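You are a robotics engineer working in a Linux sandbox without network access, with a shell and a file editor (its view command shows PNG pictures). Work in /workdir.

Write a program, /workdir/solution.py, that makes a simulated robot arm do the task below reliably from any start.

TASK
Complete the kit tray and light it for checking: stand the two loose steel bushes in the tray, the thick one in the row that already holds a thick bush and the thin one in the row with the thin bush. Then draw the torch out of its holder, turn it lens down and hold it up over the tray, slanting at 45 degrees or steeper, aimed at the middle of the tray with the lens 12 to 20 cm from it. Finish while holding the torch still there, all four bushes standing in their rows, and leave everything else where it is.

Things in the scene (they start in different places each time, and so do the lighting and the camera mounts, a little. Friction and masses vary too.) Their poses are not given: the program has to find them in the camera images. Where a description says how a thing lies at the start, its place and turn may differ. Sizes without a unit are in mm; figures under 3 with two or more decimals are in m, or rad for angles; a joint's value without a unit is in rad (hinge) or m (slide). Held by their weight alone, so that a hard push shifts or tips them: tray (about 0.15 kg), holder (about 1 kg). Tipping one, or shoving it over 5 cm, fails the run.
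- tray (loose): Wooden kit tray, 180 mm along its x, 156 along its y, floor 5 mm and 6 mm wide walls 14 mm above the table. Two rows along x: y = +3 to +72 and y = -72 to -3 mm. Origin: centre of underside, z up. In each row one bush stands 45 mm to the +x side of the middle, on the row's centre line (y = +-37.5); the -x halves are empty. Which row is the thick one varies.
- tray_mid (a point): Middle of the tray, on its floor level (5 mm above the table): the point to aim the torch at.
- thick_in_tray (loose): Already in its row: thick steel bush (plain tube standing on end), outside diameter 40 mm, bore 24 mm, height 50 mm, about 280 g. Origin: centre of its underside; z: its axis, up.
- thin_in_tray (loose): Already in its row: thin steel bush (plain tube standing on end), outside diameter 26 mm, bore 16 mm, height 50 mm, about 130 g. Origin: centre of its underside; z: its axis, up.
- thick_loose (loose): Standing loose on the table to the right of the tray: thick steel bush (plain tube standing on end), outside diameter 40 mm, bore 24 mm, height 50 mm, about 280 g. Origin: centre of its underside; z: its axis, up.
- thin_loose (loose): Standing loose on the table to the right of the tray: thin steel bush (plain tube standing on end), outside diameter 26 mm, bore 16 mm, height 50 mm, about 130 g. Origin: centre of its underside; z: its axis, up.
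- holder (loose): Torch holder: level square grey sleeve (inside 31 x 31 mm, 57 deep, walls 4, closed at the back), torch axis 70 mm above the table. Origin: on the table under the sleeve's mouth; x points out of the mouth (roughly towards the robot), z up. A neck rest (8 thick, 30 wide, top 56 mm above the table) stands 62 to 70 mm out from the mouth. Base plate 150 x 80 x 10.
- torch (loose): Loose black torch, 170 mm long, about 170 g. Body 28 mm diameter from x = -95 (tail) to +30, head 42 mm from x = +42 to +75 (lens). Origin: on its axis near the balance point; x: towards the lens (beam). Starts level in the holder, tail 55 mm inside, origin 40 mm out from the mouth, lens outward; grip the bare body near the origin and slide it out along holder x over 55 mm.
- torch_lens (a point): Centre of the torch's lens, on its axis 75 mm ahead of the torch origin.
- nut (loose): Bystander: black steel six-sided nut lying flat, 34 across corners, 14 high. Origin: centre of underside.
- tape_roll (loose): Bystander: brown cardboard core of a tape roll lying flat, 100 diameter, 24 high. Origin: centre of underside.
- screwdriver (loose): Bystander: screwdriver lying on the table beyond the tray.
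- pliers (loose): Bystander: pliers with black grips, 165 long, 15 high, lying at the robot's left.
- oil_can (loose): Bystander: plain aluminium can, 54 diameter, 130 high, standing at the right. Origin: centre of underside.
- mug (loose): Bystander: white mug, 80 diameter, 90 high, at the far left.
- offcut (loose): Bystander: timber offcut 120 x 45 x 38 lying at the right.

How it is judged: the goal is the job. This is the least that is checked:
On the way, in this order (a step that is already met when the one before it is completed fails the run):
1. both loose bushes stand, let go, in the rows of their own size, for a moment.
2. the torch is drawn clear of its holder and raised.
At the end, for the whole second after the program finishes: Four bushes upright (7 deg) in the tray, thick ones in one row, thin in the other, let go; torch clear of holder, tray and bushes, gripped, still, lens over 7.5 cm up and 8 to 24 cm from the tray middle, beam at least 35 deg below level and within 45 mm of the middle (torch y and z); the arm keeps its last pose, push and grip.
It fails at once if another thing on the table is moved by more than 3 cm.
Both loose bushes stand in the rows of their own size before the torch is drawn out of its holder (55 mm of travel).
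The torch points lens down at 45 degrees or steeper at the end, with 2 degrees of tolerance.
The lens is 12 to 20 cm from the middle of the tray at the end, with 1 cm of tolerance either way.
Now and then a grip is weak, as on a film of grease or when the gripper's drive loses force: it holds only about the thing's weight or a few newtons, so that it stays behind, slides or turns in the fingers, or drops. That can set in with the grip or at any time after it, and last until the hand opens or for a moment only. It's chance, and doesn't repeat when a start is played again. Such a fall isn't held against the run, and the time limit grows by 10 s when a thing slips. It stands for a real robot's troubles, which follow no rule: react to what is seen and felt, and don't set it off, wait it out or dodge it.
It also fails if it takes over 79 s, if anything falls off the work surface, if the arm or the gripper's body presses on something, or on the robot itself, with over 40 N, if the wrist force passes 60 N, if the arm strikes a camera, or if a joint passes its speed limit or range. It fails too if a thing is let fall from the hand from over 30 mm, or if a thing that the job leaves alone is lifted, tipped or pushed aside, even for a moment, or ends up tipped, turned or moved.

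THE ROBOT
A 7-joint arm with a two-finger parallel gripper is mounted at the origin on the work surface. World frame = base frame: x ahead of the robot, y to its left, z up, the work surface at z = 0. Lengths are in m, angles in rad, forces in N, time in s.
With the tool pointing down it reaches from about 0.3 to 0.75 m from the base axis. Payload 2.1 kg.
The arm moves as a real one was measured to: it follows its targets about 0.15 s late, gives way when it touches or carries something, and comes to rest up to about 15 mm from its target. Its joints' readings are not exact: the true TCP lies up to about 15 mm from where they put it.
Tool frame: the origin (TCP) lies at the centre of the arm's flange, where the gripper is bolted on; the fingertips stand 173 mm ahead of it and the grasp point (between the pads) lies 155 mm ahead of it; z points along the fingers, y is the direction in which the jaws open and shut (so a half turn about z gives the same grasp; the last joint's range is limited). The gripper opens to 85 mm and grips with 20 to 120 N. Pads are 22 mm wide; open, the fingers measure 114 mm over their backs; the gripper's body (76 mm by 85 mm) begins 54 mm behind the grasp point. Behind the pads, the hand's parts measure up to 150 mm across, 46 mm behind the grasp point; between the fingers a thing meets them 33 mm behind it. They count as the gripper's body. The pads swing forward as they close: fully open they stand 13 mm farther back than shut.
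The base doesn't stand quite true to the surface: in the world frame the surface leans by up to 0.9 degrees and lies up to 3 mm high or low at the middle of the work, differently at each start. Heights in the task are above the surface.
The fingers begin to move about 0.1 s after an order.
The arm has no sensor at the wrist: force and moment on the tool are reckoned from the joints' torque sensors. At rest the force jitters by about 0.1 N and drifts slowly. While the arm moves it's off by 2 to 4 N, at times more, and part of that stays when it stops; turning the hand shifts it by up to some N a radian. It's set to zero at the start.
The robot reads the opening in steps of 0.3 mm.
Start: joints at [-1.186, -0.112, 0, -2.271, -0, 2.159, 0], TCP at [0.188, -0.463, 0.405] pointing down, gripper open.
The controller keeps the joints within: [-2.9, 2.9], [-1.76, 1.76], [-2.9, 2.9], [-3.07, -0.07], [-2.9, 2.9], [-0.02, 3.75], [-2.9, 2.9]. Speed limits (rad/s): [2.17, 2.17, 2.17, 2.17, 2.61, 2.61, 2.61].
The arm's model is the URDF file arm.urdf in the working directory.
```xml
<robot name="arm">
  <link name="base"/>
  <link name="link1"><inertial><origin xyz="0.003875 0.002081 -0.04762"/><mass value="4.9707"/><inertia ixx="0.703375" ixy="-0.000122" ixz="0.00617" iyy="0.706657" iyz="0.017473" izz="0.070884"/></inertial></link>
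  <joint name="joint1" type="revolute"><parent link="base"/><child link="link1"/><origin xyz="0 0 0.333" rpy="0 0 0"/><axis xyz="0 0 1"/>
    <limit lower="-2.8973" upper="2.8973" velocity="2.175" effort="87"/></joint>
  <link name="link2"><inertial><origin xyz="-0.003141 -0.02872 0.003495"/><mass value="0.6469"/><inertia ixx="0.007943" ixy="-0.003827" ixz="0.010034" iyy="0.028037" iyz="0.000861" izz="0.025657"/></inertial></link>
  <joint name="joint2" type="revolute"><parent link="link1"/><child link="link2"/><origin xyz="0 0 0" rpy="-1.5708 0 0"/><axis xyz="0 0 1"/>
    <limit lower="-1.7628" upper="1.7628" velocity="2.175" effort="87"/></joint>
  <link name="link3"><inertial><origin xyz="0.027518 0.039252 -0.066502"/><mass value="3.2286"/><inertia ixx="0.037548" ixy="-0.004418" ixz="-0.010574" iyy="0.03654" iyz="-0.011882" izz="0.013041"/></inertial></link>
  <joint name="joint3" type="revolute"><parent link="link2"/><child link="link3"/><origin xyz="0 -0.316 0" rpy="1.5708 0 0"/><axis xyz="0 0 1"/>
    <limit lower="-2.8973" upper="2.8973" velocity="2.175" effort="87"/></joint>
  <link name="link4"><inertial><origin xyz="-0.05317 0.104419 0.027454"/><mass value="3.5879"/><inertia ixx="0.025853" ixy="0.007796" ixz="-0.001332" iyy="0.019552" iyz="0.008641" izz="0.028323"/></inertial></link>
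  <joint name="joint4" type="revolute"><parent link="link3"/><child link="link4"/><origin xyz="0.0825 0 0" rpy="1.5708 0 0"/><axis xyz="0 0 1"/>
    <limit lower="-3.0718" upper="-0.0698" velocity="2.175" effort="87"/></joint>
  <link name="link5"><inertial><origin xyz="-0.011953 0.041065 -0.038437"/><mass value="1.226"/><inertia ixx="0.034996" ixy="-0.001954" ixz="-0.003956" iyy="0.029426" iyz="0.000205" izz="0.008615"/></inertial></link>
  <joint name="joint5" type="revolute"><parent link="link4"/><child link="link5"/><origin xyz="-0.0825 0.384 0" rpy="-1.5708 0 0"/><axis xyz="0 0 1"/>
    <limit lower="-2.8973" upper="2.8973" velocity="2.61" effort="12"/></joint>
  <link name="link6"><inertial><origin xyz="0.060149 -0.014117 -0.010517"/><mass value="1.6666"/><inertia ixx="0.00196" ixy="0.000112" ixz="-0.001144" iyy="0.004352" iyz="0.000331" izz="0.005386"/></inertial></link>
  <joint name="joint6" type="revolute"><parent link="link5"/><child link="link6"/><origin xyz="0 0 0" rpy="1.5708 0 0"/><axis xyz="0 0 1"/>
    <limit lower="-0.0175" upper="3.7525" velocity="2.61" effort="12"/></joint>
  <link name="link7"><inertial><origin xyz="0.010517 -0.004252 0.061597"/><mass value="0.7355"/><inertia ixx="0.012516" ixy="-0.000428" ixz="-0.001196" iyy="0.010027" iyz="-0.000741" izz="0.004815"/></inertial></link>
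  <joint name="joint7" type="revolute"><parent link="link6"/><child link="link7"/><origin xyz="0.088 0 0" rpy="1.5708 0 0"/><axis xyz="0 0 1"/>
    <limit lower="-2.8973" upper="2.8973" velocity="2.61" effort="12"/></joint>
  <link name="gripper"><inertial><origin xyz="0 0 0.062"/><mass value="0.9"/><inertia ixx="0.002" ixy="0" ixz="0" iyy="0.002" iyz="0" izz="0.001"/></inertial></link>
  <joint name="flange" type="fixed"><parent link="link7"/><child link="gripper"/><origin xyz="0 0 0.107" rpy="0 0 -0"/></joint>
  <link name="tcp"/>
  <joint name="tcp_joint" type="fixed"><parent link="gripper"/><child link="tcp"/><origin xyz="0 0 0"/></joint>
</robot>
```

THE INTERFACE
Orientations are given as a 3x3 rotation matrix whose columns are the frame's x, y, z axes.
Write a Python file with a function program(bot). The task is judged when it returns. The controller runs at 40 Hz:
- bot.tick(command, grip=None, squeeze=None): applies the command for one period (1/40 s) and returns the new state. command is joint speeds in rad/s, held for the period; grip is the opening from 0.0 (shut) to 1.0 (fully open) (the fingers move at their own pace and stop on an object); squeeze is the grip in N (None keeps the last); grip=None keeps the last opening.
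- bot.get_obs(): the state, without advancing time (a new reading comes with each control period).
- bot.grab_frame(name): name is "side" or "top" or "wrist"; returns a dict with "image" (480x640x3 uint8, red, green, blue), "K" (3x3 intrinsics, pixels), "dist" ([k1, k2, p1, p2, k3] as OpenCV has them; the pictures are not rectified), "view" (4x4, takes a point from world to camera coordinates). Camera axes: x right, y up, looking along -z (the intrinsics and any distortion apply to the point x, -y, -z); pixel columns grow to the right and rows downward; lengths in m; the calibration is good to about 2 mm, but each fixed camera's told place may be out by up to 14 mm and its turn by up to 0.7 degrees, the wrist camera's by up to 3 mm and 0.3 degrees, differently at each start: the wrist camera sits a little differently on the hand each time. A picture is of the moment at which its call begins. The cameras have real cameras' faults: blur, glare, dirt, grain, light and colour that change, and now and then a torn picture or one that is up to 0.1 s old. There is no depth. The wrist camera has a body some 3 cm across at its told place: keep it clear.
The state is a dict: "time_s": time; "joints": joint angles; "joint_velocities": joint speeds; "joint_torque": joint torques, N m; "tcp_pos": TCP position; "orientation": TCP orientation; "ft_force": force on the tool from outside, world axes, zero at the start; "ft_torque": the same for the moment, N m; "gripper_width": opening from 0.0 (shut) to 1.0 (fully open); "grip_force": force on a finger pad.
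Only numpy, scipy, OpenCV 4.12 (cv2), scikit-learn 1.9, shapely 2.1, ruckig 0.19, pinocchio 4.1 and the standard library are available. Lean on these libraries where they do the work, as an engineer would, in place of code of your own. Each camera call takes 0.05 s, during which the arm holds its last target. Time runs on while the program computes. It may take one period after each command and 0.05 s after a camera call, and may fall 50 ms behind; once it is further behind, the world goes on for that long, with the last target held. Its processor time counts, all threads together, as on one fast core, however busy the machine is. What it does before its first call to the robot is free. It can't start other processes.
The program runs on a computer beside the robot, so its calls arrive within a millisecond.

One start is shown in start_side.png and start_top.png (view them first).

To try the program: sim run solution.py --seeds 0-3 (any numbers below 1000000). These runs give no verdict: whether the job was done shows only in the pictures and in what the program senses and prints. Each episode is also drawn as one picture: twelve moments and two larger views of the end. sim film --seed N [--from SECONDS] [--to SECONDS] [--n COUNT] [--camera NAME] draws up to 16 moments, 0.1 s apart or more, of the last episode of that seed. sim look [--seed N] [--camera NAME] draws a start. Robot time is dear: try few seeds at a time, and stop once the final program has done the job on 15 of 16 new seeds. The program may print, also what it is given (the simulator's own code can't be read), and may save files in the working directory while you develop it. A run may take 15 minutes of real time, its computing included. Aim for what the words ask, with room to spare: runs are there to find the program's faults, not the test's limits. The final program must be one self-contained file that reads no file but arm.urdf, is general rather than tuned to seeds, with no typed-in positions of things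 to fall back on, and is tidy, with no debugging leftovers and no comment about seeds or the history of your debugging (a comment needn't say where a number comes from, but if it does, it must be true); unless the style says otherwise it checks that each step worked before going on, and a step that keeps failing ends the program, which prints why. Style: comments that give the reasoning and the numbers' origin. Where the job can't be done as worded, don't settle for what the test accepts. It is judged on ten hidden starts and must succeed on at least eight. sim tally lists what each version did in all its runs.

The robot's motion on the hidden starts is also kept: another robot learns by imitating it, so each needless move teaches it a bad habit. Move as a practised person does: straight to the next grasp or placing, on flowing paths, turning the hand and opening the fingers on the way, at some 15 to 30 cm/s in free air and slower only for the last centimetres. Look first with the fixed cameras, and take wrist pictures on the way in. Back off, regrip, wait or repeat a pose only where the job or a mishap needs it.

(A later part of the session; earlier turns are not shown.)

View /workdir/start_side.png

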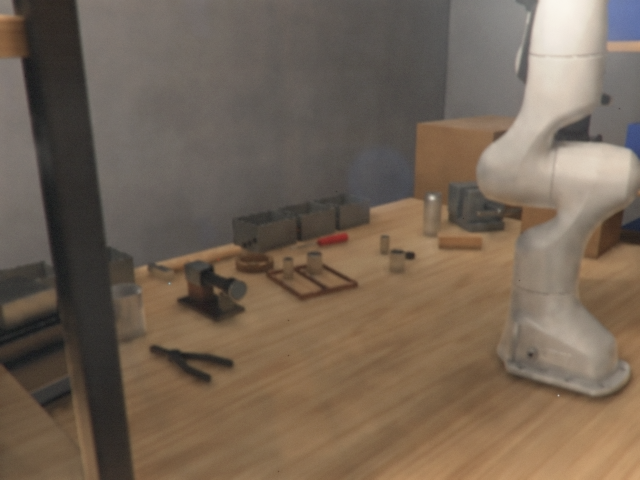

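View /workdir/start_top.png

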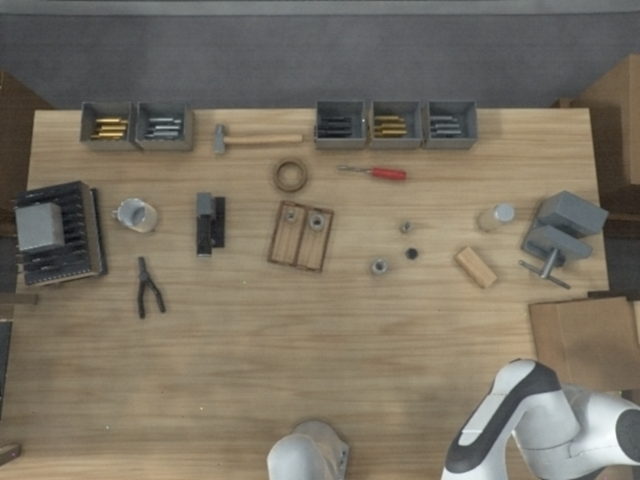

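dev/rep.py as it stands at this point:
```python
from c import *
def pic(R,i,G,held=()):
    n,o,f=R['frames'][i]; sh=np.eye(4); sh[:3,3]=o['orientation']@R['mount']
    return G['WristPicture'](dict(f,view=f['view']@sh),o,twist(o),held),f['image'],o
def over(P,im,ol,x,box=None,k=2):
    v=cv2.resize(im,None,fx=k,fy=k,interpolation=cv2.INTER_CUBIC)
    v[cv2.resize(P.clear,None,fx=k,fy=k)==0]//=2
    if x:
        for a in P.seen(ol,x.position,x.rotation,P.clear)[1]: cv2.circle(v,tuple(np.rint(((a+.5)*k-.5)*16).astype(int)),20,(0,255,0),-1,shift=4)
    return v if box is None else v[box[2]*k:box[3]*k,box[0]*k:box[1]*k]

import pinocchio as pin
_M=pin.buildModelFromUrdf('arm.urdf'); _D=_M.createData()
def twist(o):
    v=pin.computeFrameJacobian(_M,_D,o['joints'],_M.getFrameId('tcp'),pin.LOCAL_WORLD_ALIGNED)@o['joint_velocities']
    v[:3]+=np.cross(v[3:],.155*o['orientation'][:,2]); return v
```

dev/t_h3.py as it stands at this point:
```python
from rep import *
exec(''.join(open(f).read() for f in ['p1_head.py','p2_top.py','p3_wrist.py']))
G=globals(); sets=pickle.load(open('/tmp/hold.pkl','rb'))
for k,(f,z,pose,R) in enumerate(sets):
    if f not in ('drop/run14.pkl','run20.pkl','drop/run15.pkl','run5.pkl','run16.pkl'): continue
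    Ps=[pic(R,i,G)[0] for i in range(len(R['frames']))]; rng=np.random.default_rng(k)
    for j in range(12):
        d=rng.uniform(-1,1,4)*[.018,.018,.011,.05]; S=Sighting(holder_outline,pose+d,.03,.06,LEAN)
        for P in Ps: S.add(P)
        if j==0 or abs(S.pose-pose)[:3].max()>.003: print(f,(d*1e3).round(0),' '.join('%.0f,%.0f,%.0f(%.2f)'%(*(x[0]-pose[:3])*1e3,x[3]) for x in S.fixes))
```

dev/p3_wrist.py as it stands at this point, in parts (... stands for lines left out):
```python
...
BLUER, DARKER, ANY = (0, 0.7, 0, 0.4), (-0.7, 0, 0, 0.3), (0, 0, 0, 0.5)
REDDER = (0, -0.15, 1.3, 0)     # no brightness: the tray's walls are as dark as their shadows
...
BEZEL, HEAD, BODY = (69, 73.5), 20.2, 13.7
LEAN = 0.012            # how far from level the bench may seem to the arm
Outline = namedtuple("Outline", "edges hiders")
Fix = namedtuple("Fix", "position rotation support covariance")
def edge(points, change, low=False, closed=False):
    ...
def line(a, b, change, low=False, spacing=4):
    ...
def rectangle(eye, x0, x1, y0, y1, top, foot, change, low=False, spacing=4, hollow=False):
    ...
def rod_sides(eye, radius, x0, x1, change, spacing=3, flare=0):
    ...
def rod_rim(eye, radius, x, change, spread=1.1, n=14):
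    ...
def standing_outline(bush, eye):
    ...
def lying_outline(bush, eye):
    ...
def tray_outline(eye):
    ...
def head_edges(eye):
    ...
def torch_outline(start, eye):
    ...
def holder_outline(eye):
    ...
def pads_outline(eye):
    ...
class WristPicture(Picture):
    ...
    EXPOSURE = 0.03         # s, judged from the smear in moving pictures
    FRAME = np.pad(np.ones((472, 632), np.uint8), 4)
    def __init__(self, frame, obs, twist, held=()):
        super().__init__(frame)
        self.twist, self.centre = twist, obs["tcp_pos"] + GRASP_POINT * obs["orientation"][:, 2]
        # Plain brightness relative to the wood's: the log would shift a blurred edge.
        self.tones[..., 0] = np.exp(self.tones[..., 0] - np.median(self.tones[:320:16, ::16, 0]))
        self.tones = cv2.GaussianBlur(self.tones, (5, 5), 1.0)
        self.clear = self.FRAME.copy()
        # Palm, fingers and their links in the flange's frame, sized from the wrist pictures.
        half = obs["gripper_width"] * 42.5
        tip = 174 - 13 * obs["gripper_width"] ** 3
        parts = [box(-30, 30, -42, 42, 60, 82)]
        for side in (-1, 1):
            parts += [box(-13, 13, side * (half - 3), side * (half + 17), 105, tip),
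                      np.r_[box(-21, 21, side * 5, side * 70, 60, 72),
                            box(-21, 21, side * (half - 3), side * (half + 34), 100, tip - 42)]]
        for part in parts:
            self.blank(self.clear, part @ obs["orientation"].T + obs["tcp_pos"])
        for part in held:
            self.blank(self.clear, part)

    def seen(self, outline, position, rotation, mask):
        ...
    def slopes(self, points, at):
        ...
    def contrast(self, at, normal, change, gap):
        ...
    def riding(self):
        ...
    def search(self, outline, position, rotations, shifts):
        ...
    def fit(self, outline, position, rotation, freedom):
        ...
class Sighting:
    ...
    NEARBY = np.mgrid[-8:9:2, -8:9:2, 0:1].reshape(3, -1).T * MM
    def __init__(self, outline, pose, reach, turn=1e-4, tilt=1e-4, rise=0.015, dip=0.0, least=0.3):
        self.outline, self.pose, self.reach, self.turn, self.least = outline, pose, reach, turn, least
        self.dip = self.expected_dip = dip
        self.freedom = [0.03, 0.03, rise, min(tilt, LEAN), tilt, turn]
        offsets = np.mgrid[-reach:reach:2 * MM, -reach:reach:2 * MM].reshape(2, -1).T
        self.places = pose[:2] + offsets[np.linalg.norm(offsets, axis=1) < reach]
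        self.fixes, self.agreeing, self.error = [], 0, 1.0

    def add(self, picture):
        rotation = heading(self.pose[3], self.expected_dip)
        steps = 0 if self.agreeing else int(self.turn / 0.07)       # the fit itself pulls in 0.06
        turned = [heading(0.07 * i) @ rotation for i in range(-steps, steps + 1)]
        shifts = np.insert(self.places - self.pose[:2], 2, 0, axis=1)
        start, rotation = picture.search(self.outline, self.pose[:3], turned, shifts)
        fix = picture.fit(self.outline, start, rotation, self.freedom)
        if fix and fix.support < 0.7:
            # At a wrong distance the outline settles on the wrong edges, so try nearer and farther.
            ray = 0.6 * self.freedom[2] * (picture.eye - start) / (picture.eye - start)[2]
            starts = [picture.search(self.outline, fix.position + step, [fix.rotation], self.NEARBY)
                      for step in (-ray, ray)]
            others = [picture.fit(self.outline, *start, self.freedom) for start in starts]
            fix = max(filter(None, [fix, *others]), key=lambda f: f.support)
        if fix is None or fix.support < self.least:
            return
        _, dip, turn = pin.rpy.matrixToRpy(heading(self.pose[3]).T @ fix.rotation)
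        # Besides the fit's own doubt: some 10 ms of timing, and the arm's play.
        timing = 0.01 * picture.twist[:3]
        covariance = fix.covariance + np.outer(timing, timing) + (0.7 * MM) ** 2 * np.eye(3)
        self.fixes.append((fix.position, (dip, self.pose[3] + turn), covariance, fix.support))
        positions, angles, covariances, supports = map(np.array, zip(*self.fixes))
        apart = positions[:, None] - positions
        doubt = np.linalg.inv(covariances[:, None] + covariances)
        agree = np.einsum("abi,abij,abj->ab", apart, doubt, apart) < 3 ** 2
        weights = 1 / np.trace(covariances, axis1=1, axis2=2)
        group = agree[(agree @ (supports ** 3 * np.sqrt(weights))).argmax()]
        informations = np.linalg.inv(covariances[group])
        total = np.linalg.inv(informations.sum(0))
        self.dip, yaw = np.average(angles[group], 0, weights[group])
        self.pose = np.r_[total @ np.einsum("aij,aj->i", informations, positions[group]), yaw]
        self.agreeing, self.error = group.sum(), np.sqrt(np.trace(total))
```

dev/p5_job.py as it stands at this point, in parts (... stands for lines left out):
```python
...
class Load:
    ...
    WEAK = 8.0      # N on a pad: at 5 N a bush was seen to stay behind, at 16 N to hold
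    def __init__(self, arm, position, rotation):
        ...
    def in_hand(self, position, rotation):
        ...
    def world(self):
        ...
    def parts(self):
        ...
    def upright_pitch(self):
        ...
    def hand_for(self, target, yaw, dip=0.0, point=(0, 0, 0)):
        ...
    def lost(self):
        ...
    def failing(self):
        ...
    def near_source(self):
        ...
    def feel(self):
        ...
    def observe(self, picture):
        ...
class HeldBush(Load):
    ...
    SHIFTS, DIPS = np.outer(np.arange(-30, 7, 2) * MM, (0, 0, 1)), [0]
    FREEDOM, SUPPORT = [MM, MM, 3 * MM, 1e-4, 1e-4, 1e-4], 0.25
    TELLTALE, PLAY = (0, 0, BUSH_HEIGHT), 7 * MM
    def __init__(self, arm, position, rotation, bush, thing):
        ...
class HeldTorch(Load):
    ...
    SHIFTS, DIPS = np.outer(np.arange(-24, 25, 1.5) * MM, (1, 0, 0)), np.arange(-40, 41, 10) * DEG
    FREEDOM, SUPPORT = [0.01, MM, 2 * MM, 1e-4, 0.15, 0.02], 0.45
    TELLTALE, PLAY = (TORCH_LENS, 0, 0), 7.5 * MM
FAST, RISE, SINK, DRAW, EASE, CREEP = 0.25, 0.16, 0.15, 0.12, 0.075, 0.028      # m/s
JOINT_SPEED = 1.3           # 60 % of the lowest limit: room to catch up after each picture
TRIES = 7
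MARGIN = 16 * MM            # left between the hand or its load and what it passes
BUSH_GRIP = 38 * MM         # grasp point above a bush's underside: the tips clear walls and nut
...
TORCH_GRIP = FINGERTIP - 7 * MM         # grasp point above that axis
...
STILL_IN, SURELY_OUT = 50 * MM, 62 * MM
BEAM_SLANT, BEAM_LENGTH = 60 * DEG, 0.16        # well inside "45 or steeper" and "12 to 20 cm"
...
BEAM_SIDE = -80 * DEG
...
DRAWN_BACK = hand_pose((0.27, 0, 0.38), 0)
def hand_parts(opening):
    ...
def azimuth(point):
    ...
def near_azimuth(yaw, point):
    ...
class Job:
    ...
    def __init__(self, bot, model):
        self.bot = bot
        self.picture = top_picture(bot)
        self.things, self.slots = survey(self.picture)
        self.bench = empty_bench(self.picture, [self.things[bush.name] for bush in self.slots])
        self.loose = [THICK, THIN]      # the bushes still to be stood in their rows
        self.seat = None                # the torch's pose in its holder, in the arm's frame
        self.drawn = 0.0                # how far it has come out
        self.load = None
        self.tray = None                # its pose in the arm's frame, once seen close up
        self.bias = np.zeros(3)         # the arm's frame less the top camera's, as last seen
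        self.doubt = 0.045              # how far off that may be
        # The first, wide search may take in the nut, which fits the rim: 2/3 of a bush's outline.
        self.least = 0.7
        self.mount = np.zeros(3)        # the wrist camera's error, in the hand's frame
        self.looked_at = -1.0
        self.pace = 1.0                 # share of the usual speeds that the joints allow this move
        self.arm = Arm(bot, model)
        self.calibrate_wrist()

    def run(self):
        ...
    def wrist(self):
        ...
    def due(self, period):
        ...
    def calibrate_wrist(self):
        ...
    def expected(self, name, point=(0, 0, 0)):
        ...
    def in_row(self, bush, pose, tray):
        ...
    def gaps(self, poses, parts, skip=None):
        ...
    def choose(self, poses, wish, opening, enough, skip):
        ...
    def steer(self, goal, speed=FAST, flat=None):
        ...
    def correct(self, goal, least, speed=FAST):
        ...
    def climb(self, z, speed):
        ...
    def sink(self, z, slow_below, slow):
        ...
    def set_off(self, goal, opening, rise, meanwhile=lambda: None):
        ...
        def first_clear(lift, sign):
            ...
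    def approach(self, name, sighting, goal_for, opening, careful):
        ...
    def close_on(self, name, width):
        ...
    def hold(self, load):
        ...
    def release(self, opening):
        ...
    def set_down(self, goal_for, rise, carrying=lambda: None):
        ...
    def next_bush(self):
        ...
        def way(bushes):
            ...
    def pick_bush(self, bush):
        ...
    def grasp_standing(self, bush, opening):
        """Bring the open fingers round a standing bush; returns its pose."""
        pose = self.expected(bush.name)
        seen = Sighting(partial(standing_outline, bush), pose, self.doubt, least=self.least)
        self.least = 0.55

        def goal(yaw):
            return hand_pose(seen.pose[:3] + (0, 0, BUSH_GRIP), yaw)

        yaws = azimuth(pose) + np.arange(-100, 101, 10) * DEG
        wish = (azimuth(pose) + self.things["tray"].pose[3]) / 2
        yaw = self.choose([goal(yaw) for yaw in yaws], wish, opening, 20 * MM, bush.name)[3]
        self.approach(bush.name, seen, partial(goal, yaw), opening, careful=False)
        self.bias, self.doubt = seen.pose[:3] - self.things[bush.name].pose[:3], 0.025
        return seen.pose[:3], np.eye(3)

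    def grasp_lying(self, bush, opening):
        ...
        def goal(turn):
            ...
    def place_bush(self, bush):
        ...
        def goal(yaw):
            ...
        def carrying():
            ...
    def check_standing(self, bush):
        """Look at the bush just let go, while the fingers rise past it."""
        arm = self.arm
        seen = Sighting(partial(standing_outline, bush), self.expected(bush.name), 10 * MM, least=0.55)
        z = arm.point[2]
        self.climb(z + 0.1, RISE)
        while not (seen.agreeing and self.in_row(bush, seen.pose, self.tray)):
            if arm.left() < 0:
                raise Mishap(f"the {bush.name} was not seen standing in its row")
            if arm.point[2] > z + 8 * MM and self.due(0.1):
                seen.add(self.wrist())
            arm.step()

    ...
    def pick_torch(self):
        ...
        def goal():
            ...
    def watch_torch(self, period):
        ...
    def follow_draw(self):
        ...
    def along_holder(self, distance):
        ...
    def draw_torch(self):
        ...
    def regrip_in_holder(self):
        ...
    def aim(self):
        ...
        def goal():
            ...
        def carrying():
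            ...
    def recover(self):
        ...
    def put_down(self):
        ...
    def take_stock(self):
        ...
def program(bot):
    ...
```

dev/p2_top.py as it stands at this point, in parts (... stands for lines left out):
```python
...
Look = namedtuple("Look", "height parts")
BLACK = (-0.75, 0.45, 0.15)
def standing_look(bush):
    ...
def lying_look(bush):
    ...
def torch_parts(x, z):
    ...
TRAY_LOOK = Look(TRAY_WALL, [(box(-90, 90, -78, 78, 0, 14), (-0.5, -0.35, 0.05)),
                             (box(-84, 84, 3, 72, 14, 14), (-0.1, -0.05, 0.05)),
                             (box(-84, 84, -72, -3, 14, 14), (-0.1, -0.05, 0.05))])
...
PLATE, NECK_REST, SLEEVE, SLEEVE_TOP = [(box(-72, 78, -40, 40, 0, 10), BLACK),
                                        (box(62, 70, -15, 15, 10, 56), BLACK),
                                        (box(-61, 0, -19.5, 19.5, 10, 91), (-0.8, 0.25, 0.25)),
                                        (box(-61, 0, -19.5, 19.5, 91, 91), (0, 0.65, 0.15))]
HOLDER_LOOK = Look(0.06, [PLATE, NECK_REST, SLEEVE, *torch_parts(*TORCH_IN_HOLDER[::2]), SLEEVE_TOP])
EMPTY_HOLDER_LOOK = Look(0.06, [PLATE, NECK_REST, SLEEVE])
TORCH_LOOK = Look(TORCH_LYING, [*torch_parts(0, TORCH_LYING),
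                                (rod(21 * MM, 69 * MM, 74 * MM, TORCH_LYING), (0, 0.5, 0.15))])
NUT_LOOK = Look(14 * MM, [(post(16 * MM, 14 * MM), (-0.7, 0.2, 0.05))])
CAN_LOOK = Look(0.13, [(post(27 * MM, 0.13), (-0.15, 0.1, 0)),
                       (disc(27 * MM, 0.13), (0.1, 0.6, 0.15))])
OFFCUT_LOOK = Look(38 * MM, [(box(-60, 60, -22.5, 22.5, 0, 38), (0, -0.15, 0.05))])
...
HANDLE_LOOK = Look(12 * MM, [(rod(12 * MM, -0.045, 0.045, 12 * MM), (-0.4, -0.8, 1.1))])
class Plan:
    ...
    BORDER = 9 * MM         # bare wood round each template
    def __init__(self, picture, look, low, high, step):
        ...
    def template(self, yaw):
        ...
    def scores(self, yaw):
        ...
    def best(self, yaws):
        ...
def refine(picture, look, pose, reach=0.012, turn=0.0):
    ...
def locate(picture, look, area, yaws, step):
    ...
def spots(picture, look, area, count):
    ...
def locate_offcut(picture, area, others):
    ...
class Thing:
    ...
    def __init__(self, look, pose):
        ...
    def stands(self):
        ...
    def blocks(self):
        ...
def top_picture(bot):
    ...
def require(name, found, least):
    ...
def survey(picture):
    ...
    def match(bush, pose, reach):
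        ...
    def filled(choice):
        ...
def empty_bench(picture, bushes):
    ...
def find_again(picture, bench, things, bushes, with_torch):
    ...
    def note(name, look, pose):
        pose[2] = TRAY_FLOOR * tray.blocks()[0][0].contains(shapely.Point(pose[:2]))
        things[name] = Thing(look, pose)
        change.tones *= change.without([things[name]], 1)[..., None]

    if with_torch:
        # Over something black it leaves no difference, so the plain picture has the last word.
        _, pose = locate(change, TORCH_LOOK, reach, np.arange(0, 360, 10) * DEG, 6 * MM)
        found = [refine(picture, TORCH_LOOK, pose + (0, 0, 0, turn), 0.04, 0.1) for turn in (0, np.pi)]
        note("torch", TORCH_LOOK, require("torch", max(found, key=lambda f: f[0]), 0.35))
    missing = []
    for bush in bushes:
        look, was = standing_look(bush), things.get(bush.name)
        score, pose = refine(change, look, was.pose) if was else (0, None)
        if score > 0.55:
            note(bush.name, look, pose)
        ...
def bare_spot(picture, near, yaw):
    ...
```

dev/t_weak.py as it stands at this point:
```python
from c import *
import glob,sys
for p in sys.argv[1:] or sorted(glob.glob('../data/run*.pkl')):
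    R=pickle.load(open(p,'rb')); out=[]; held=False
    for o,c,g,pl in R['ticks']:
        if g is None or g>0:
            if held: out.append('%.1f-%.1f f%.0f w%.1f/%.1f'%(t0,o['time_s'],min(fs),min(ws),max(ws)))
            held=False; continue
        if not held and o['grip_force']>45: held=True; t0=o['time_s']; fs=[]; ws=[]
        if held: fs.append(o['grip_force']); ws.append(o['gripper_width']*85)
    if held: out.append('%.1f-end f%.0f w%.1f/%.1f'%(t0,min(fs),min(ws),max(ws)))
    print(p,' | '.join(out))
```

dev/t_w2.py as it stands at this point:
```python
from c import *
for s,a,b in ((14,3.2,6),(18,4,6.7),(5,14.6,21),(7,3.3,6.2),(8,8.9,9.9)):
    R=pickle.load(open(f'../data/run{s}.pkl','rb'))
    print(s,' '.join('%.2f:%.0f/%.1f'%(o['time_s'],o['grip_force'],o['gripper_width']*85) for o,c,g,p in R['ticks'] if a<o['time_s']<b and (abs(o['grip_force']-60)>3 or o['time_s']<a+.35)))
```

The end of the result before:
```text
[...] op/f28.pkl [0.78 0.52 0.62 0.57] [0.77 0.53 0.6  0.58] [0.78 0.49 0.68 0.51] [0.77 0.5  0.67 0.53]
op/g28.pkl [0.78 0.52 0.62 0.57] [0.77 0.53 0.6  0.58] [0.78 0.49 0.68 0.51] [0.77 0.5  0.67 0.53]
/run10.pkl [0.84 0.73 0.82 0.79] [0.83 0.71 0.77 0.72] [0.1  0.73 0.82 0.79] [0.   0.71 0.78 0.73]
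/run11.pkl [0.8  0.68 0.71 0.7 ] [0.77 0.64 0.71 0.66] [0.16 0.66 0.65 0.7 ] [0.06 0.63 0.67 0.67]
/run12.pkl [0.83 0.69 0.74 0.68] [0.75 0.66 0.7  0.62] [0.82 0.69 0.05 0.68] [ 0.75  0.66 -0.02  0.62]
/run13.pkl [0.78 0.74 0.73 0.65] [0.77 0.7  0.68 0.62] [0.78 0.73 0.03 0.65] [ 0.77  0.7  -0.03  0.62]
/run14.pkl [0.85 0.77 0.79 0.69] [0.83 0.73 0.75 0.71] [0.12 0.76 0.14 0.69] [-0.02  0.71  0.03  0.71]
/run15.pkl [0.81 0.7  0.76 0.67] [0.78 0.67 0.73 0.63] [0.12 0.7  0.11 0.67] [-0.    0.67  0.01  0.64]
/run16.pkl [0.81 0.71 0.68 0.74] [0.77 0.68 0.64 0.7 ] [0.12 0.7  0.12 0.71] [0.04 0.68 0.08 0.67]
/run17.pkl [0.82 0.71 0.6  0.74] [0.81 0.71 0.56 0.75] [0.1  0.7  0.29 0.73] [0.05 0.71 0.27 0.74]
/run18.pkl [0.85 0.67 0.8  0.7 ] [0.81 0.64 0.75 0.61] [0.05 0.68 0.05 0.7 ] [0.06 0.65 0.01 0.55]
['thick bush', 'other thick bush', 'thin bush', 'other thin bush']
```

```bash
cd /workdir/dev; python3 - <<'E'
def edit(f,*pairs):
    s=open(f).read()
    for x,y in pairs:
        assert s.count(x)==1,(x,s.count(x)); s=s.replace(x,y)
    open(f,'w').write(s)
edit('p3_wrist.py',
('''    def add(self, picture):
''','''    def window(self, picture):
        """The places to search in a picture."""
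        return self.places

    def accepts(self, picture, fix):
        return fix.support > self.least

    def add(self, picture):
'''),
('np.insert(self.places - self.pose[:2]','np.insert(self.window(picture) - self.pose[:2]'),
('if fix is None or fix.support < self.least:','if fix is None or not self.accepts(picture, fix):'),
('''        self.agreeing, self.error = group.sum(), np.sqrt(np.trace(total))
''','''        self.agreeing, self.error = group.sum(), np.sqrt(np.trace(total))


class BushSighting(Sighting):
    """A standing bush. A smear on the lens can halve its support, which leaves that too little to
    tell it from grain or from the nut: colour rules out the one, and place the other."""

    def __init__(self, bush, pose, reach, nut):
        super().__init__(partial(standing_outline, bush), pose, reach)
        self.face = disc((bush.radius + bush.bore) / 2, BUSH_HEIGHT)
        self.top, self.nut = pose[:3] + (0, 0, BUSH_HEIGHT), nut[:3] + (0, 0, NUT_LOOK.height)

    def window(self, picture):
        """Only where the line of sight passes nearer the bush's expected top than the nut's."""
        eye = picture.eye
        beyond = eye[:2] + (self.places - eye[:2]) * (eye[2] - self.nut[2]) / (eye[2] - self.top[2])
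        return self.places[np.linalg.norm(self.places - self.top[:2], axis=1)
                           < np.linalg.norm(beyond - self.nut[:2], axis=1) + 5 * MM]

    def accepts(self, picture, fix):
        """In the pictures the face was 0.35 to 0.8 bluer than the bench."""
        at = picture.pixels(fix.position + self.face)[None]
        blueness = sample(picture.tones, at)[sample(picture.clear, at) > 0][:, 1]
        return fix.support > 0.35 and np.count_nonzero(blueness > 0.3) > len(blueness) / 2
'''),
('''        # Plain brightness relative to the wood's: the log would shift a blurred edge.
        self.tones[..., 0] = np.exp(self.tones[..., 0] - np.median(self.tones[:320:16, ::16, 0]))
''','''        # Tones relative to the wood's, and plain brightness: the log would shift a blurred edge.
        self.tones = cv2.subtract(self.tones, (*np.median(self.tones[:320:16, ::16], (0, 1)).tolist(), 0))
        self.tones[..., 0] = np.exp(self.tones[..., 0])
'''))
edit('p5_job.py',
('''        # The first, wide search may take in the nut, which fits the rim: 2/3 of a bush's outline.
        self.least = 0.7
''',''),
('''        seen = Sighting(partial(standing_outline, bush), pose, self.doubt, least=self.least)
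        self.least = 0.55
''','''        seen = BushSighting(bush, pose, self.doubt, self.expected("nut"))
'''),
('Sighting(partial(standing_outline, bush), self.expected(bush.name), 10 * MM, least=0.55)','BushSighting(bush, self.expected(bush.name), 10 * MM, self.expected("nut"))'))
edit('p2_top.py',('        if score > 0.55:\n','        if score > 0.4:         # 0.5 to 0.85 where it still stands, under 0.3 where it has gone\n'))
E
cat > t_bs2.py <<'E'
from rep import *
import sys,time,glob
from multiprocessing import Pool
exec(open('p1_head.py').read()+open('p2_top.py').read()+open('p3_wrist.py').read())
cv2.setNumThreads(1); G=globals()
class B:
    def __init__(s,fs): s.fs=list(fs)
    def grab_frame(s,n): return s.fs.pop(0)
def one(f):
    R=pickle.load(open(f,'rb')); groups=[]; res=[]
    things,_=survey(top_picture(B([x for n,o,x in R['frames'] if n=='top'][:3])))
    for n in R['notes']:
        t=R['frames'][n[0]][1]['time_s']
        if not groups or groups[-1][-1][1]!=n[1] or t-tl>.6: groups.append([])
        groups[-1].append(n); tl=t
    rng=np.random.default_rng(len(R['ticks']))
    for g in groups:
        kind=g[0][1]; o=R['frames'][g[-1][0]][1]; w=o['gripper_width']*85
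        if len(g)<3 or kind[:4] not in ('bush','stan'): continue
        truth=g[-1][4]
        if not g[-1][5]: truth=np.array([.425,-.321,.008,0]); g=g[:8]
        b=THICK if w>57 else THIN; Ps=[pic(R,n[0],G)[0] for n in g]
        rel=things['nut'].pose-things[b.name].pose; bias=truth-things[b.name].pose
        out=[]; fx=[]; t=time.process_time()
        for j in range(16):
            a=np.arctan2(rel[1],rel[0]) if j<4 else rng.uniform(0,7)
            e=truth+np.r_[heading(a)[:2,0]*rng.uniform(.015,.042),rng.uniform(-.013,.013),0]
            S=BushSighting(b,e,.045,e+rel)
            for P in Ps: S.add(P)
            out.append((S.pose-truth)[:3]*1e3); fx+=[np.linalg.norm((x[0]-truth[:3])[:2]) for x in S.fixes]
        out=np.array(out); fx=np.array(fx)
        res.append('%s %s nut %.0f bias %.0f | fixes %.1f/%d false %d worst %.0f ms %.0f'%(f[-9:-4],b.name[:5],np.linalg.norm(rel[:2])*1e3,np.linalg.norm(bias[:2])*1e3,len(fx)/16,len(Ps),(fx>.014).sum(),abs(out).max(),(time.process_time()-t)/16/len(Ps)*1e3))
    return res
with Pool(4) as p: print('\n'.join(sum(p.map(one,[f for f in sorted(glob.glob('../data/run*.pkl')) if f[-8:-4] not in ('run0','run1','run6','run7','run8','run9')]),[])))
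E
OMP_NUM_THREADS=1 python3 t_bs2.py
```

```text
run10 thick nut 87 bias 17 | fixes 5.0/6 false 0 worst 0 ms 7
run10 thin  nut 64 bias 17 | fixes 5.0/5 false 0 worst 2 ms 7
run11 thick nut 62 bias 21 | fixes 4.0/5 false 0 worst 1 ms 10
run11 thin  nut 167 bias 21 | fixes 5.0/5 false 0 worst 2 ms 8
run12 thin  nut 209 bias 24 | fixes 4.0/5 false 0 worst 3 ms 10
run12 thick nut 89 bias 20 | fixes 4.0/4 false 0 worst 1 ms 9
run13 thin  nut 85 bias 20 | fixes 6.1/7 false 2 worst 1 ms 9
run13 thick nut 117 bias 19 | fixes 5.0/5 false 0 worst 1 ms 8
run14 thin  nut 114 bias 23 | fixes 4.0/5 false 0 worst 2 ms 9
run14 thick nut 69 bias 22 | fixes 3.9/4 false 0 worst 1 ms 8
run15 thin  nut 164 bias 19 | fixes 4.8/5 false 12 worst 2 ms 9
run15 thick nut 79 bias 18 | fixes 5.0/5 false 0 worst 1 ms 8
run16 thick nut 133 bias 13 | fixes 3.0/4 false 0 worst 1 ms 8
run16 thin  nut 153 bias 17 | fixes 5.0/5 false 0 worst 2 ms 8
run17 thick nut 90 bias 35 | fixes 5.0/6 false 0 worst 0 ms 8
run17 thin  nut 99 bias 32 | fixes 4.0/5 false 0 worst 1 ms 9
run18 thin  nut 126 bias 18 | fixes 5.0/5 false 0 worst 1 ms 8
run18 thick nut 63 bias 21 | fixes 5.0/5 false 0 worst 0 ms 9
run19 thin  nut 133 bias 31 | fixes 5.0/6 false 0 worst 1 ms 9
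run19 thick nut 179 bias 27 | fixes 5.0/5 false 0 worst 1 ms 9
/run2 thick nut 234 bias 14 | fixes 5.0/5 false 0 worst 1 ms 8
/run2 thin  nut 72 bias 13 | fixes 5.0/5 false 7 worst 2 ms 9
run20 thin  nut 116 bias 7 | fixes 4.0/5 false 0 worst 2 ms 9
run20 thick nut 67 bias 6 | fixes 4.0/4 false 0 worst 1 ms 9
run21 thin  nut 65 bias 21 | fixes 4.3/5 false 5 worst 1 ms 9
run21 thick nut 72 bias 20 | fixes 6.0/6 false 0 worst 1 ms 8
run22 thin  nut 140 bias 12 | fixes 4.0/5 false 0 worst 2 ms 8
run22 thick nut 125 bias 12 | fixes 5.0/5 false 0 worst 0 ms 8
run23 thin  nut 172 bias 10 | fixes 5.0/5 false 0 worst 2 ms 8
run23 thick nut 173 bias 9 | fixes 5.0/5 false 0 worst 0 ms 9
run24 thick nut 141 bias 34 | fixes 5.0/7 false 0 worst 1 ms 10
run24 thin  nut 106 bias 33 | fixes 4.0/5 false 0 worst 2 ms 10
run25 thin  nut 80 bias 21 | fixes 5.1/7 false 17 worst 2 ms 10
run25 thick nut 175 bias 24 | fixes 5.0/5 false 0 worst 0 ms 9
run26 thin  nut 95 bias 33 | fixes 6.0/9 false 0 worst 1 ms 9
run26 thin  nut 95 bias 30 | fixes 6.9/7 false 0 worst 0 ms 11
run26 thick nut 175 bias 30 | fixes 5.0/5 false 0 worst 1 ms 9
run27 thick nut 110 bias 10 | fixes 6.0/6 false 0 worst 1 ms 8
run27 thin  nut 132 bias 7 | fixes 4.0/5 false 0 worst 1 ms 10
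run28 thin  nut 112 bias 23 | fixes 7.0/8 false 0 worst 1 ms 16
run28 thin  nut 112 bias 23 | fixes 7.0/8 false 17 worst 2 ms 13
/run3 thick nut 93 bias 3 | fixes 7.0/7 false 0 worst 0 ms 9
/run3 thin  nut 242 bias 7 | fixes 4.0/5 false 0 worst 1 ms 10
/run4 thick nut 122 bias 22 | fixes 5.0/5 false 0 worst 1 ms 8
/run4 thin  nut 64 bias 23 | fixes 4.2/5 false 4 worst 2 ms 10
/run5 thick nut 160 bias 22 | fixes 4.0/5 false 0 worst 1 ms 8
/run5 thin  nut 209 bias 18 | fixes 5.0/5 false 0 worst 4 ms 9
```

```bash
cd /workdir/dev; python3 - <<'E'
s=open('p3_wrist.py').read()
s=s.replace('''    def window(self, picture):
        """The places to search in a picture."""
        return self.places

''','').replace('self.window(picture) - ','self.places - ')
a=s.index('class BushSighting')
s=s[:a]+'''class BushSighting(Sighting):
    """A standing bush. Grain or the nut can match up to 2/3 of its outline, and behind a smear
    on the lens the bush itself matches less, so a weak fix is judged by its colour and place."""

    def __init__(self, bush, pose, reach, nut):
        super().__init__(partial(standing_outline, bush), pose, reach)
        self.face = disc((bush.radius + bush.bore) / 2, BUSH_HEIGHT)
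        self.tops = pose[:3] + (0, 0, BUSH_HEIGHT), nut[:3] + (0, 0, NUT_LOOK.height)

    def accepts(self, picture, fix):
        at = picture.pixels(fix.position + self.face)[None]
        blueness = sample(picture.tones, at)[sample(picture.clear, at) > 0][:, 1]
        steel = 2 * np.count_nonzero(blueness > 0.3) > len(blueness)    # measured: 0.35 to 0.8
        eye, ray = picture.eye, fix.position + (0, 0, BUSH_HEIGHT) - picture.eye
        off_bush, off_nut = (np.linalg.norm(eye + ray * (top - eye)[2] / ray[2] - top) for top in self.tops)
        return fix.support > (0.35 if steel and off_bush < off_nut else 0.7)


'''
open('p3_wrist.py','w').write(s)
s=open('t_bs2.py').read()
s=s.replace("if j<4 else","+(j%2)*np.pi if j<8 else").replace("(fx>.014).sum()","(fx>.02).sum()")
open('t_bs2.py','w').write(s)
E
tail -c 300 p3_wrist.py; head -5 p4_arm.py; OMP_NUM_THREADS=1 python3 t_bs2.py | awk '$11>0 || $13>3 || NR%8==0'; cat > t_sup.py <<'E'
from rep import *
import glob
G={}; exec(open('core.py').read(),G); globals().update(G)
for f in sorted(glob.glob('../data/run*.pkl')):
    R=pickle.load(open(f,'rb'))
    if not R.get('end') or 'notes' not in R: continue
    p,Rt=R['end']['torch']; o=R['ticks'][-1][0]; H=o['orientation']; pt=o['tcp_pos']+.155*H[:,2]
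    ph,Rh=(p-pt)@H,H.T@Rt; out=[]
    for i,(n,o,fr) in enumerate(R['frames']):
        if n=='wrist' and o['time_s']>R['ticks'][-1][0]['time_s']-4.5 and o['grip_force']>5:
            P=pic(R,i,G)[0].riding(); H=o['orientation']; pos=o['tcp_pos']+.155*H[:,2]+H@ph; rot=H@Rh
            x=P.fit(HeldTorch.outline,*P.search(HeldTorch.outline,pos,[rot],HeldTorch.SHIFTS@rot.T),HeldTorch.FREEDOM)
            out.append(x.support if x else 0)
    print(f[-9:],np.array(out).round(2),'| holder',np.array([n[3][5] if n[3] is not None else 0 for n in R['notes'] if n[1][:4]=='hold'][-5:]).round(2),'tray',np.array([n[3][5] if n[3] is not None else 0 for n in R['notes'] if n[1][:4]=='tray'][-4:]).round(2))
E
cat p1_head.py p2_top.py p3_wrist.py p4_arm.py p5_job.py > core.py; python3 t_sup.py
```

```text
ss)    # measured: 0.35 to 0.8
        eye, ray = picture.eye, fix.position + (0, 0, BUSH_HEIGHT) - picture.eye
        off_bush, off_nut = (np.linalg.norm(eye + ray * (top - eye)[2] / ray[2] - top) for top in self.tops)
        return fix.support > (0.35 if steel and off_bush < off_nut else 0.7)


# ---------------------------------------------------------------- the arm

JOINT_LOW = np.array([-2.9, -1.76, -2.9, -3.07, -2.9, -0.02, -2.9])
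JOINT_HIGH = np.array([2.9, 1.76, 2.9, -0.07, 2.9, 3.75, 2.9])
ACCELERATION = 0.65     # m/s^2
run13 thick nut 117 bias 19 | fixes 5.0/5 false 0 worst 1 ms 9
run15 thin  nut 164 bias 19 | fixes 4.8/5 false 6 worst 2 ms 9
run17 thin  nut 99 bias 32 | fixes 4.0/5 false 0 worst 1 ms 9
/run2 thin  nut 72 bias 13 | fixes 4.6/5 false 2 worst 2 ms 9
run20 thick nut 67 bias 6 | fixes 4.0/4 false 0 worst 1 ms 8
run21 thin  nut 65 bias 21 | fixes 4.2/5 false 4 worst 2 ms 10
run24 thin  nut 106 bias 33 | fixes 4.0/5 false 0 worst 2 ms 9
run28 thin  nut 112 bias 23 | fixes 7.0/8 false 0 worst 1 ms 16
/run4 thin  nut 64 bias 23 | fixes 4.1/5 false 3 worst 2 ms 10
run23.pkl [0.85 0.87 0.79 0.89 0.92 0.94 0.92 0.89 0.9  0.94 0.87 0.9  0.89 0.95 0.88 0.87 0.87] | holder [0.76 0.77 0.77 0.72 0.71] tray [0.84 0.83 0.78 0.5 ]
run24.pkl [0.87 0.87 0.86 0.94 0.96 0.91 0.91 0.98 0.99] | holder [0.67 0.7  0.74 0.71 0.79] tray [0.85 0.85 0.78 0.76]
run25.pkl [0.72 0.78 0.7  0.79 0.88 0.89 0.83 0.84 0.83] | holder [0.7  0.73 0.68 0.69 0.71] tray [0.53 0.52 0.49 0.  ]
run26.pkl [0.62 0.64 0.62 0.55 0.5  0.51] | holder [0.62 0.66 0.64 0.66 0.64] tray [0.   0.52 0.38 0.  ]
run27.pkl [0.87 0.8  0.86 0.88 0.87 0.9  0.86 0.92 0.92 0.92 0.92 0.92 0.92] | holder [0.59 0.61 0.65 0.66 0.71] tray [0.67 0.8  0.72 0.71]
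```

```bash
cd /workdir/dev; cat > t_s26.py <<'E'
from rep import *
G={}; exec(open('core.py').read(),G); globals().update(G)
ims=[]
for s in (26,25):
    R=pickle.load(open(f'../data/run{s}.pkl','rb'))
    p,Rt=R['end']['torch']; o=R['ticks'][-1][0]; H=o['orientation']; pt=o['tcp_pos']+.155*H[:,2]
    ph,Rh=(p-pt)@H,H.T@Rt; print(ph)
    for i in (-6,-1):
            P,im,o=pic(R,i,G); P=P.riding(); H=o['orientation']; pos=o['tcp_pos']+.155*H[:,2]+H@ph; rot=H@Rh
            x=P.fit(HeldTorch.outline,*P.search(HeldTorch.outline,pos,[rot],HeldTorch.SHIFTS@rot.T),HeldTorch.FREEDOM)
            print(x.support,(x.position-pos)@rot,pin.log3(rot.T@x.rotation)); ims.append(over(P,im,HeldTorch.outline,x,(130,370,70,370),3))
save('a',grid(ims,2))
E
python3 t_s26.py
```

View /tmp/a.png

```text
[-0.0001  0.      0.011 ]
0.62150365 [ 0.0013 -0.      0.001 ] [-0.     -0.0232 -0.0053]
0.5115447 [ 0.0021 -0.0001  0.0008] [-0.0002 -0.0545 -0.0068]
[0.0002 0.     0.0113]
0.7901278 [0.0014 0.0003 0.0012] [-0.     -0.0033  0.0002]
0.8349759 [0.0017 0.0003 0.0011] [-0.     -0.0192 -0.0004]
```

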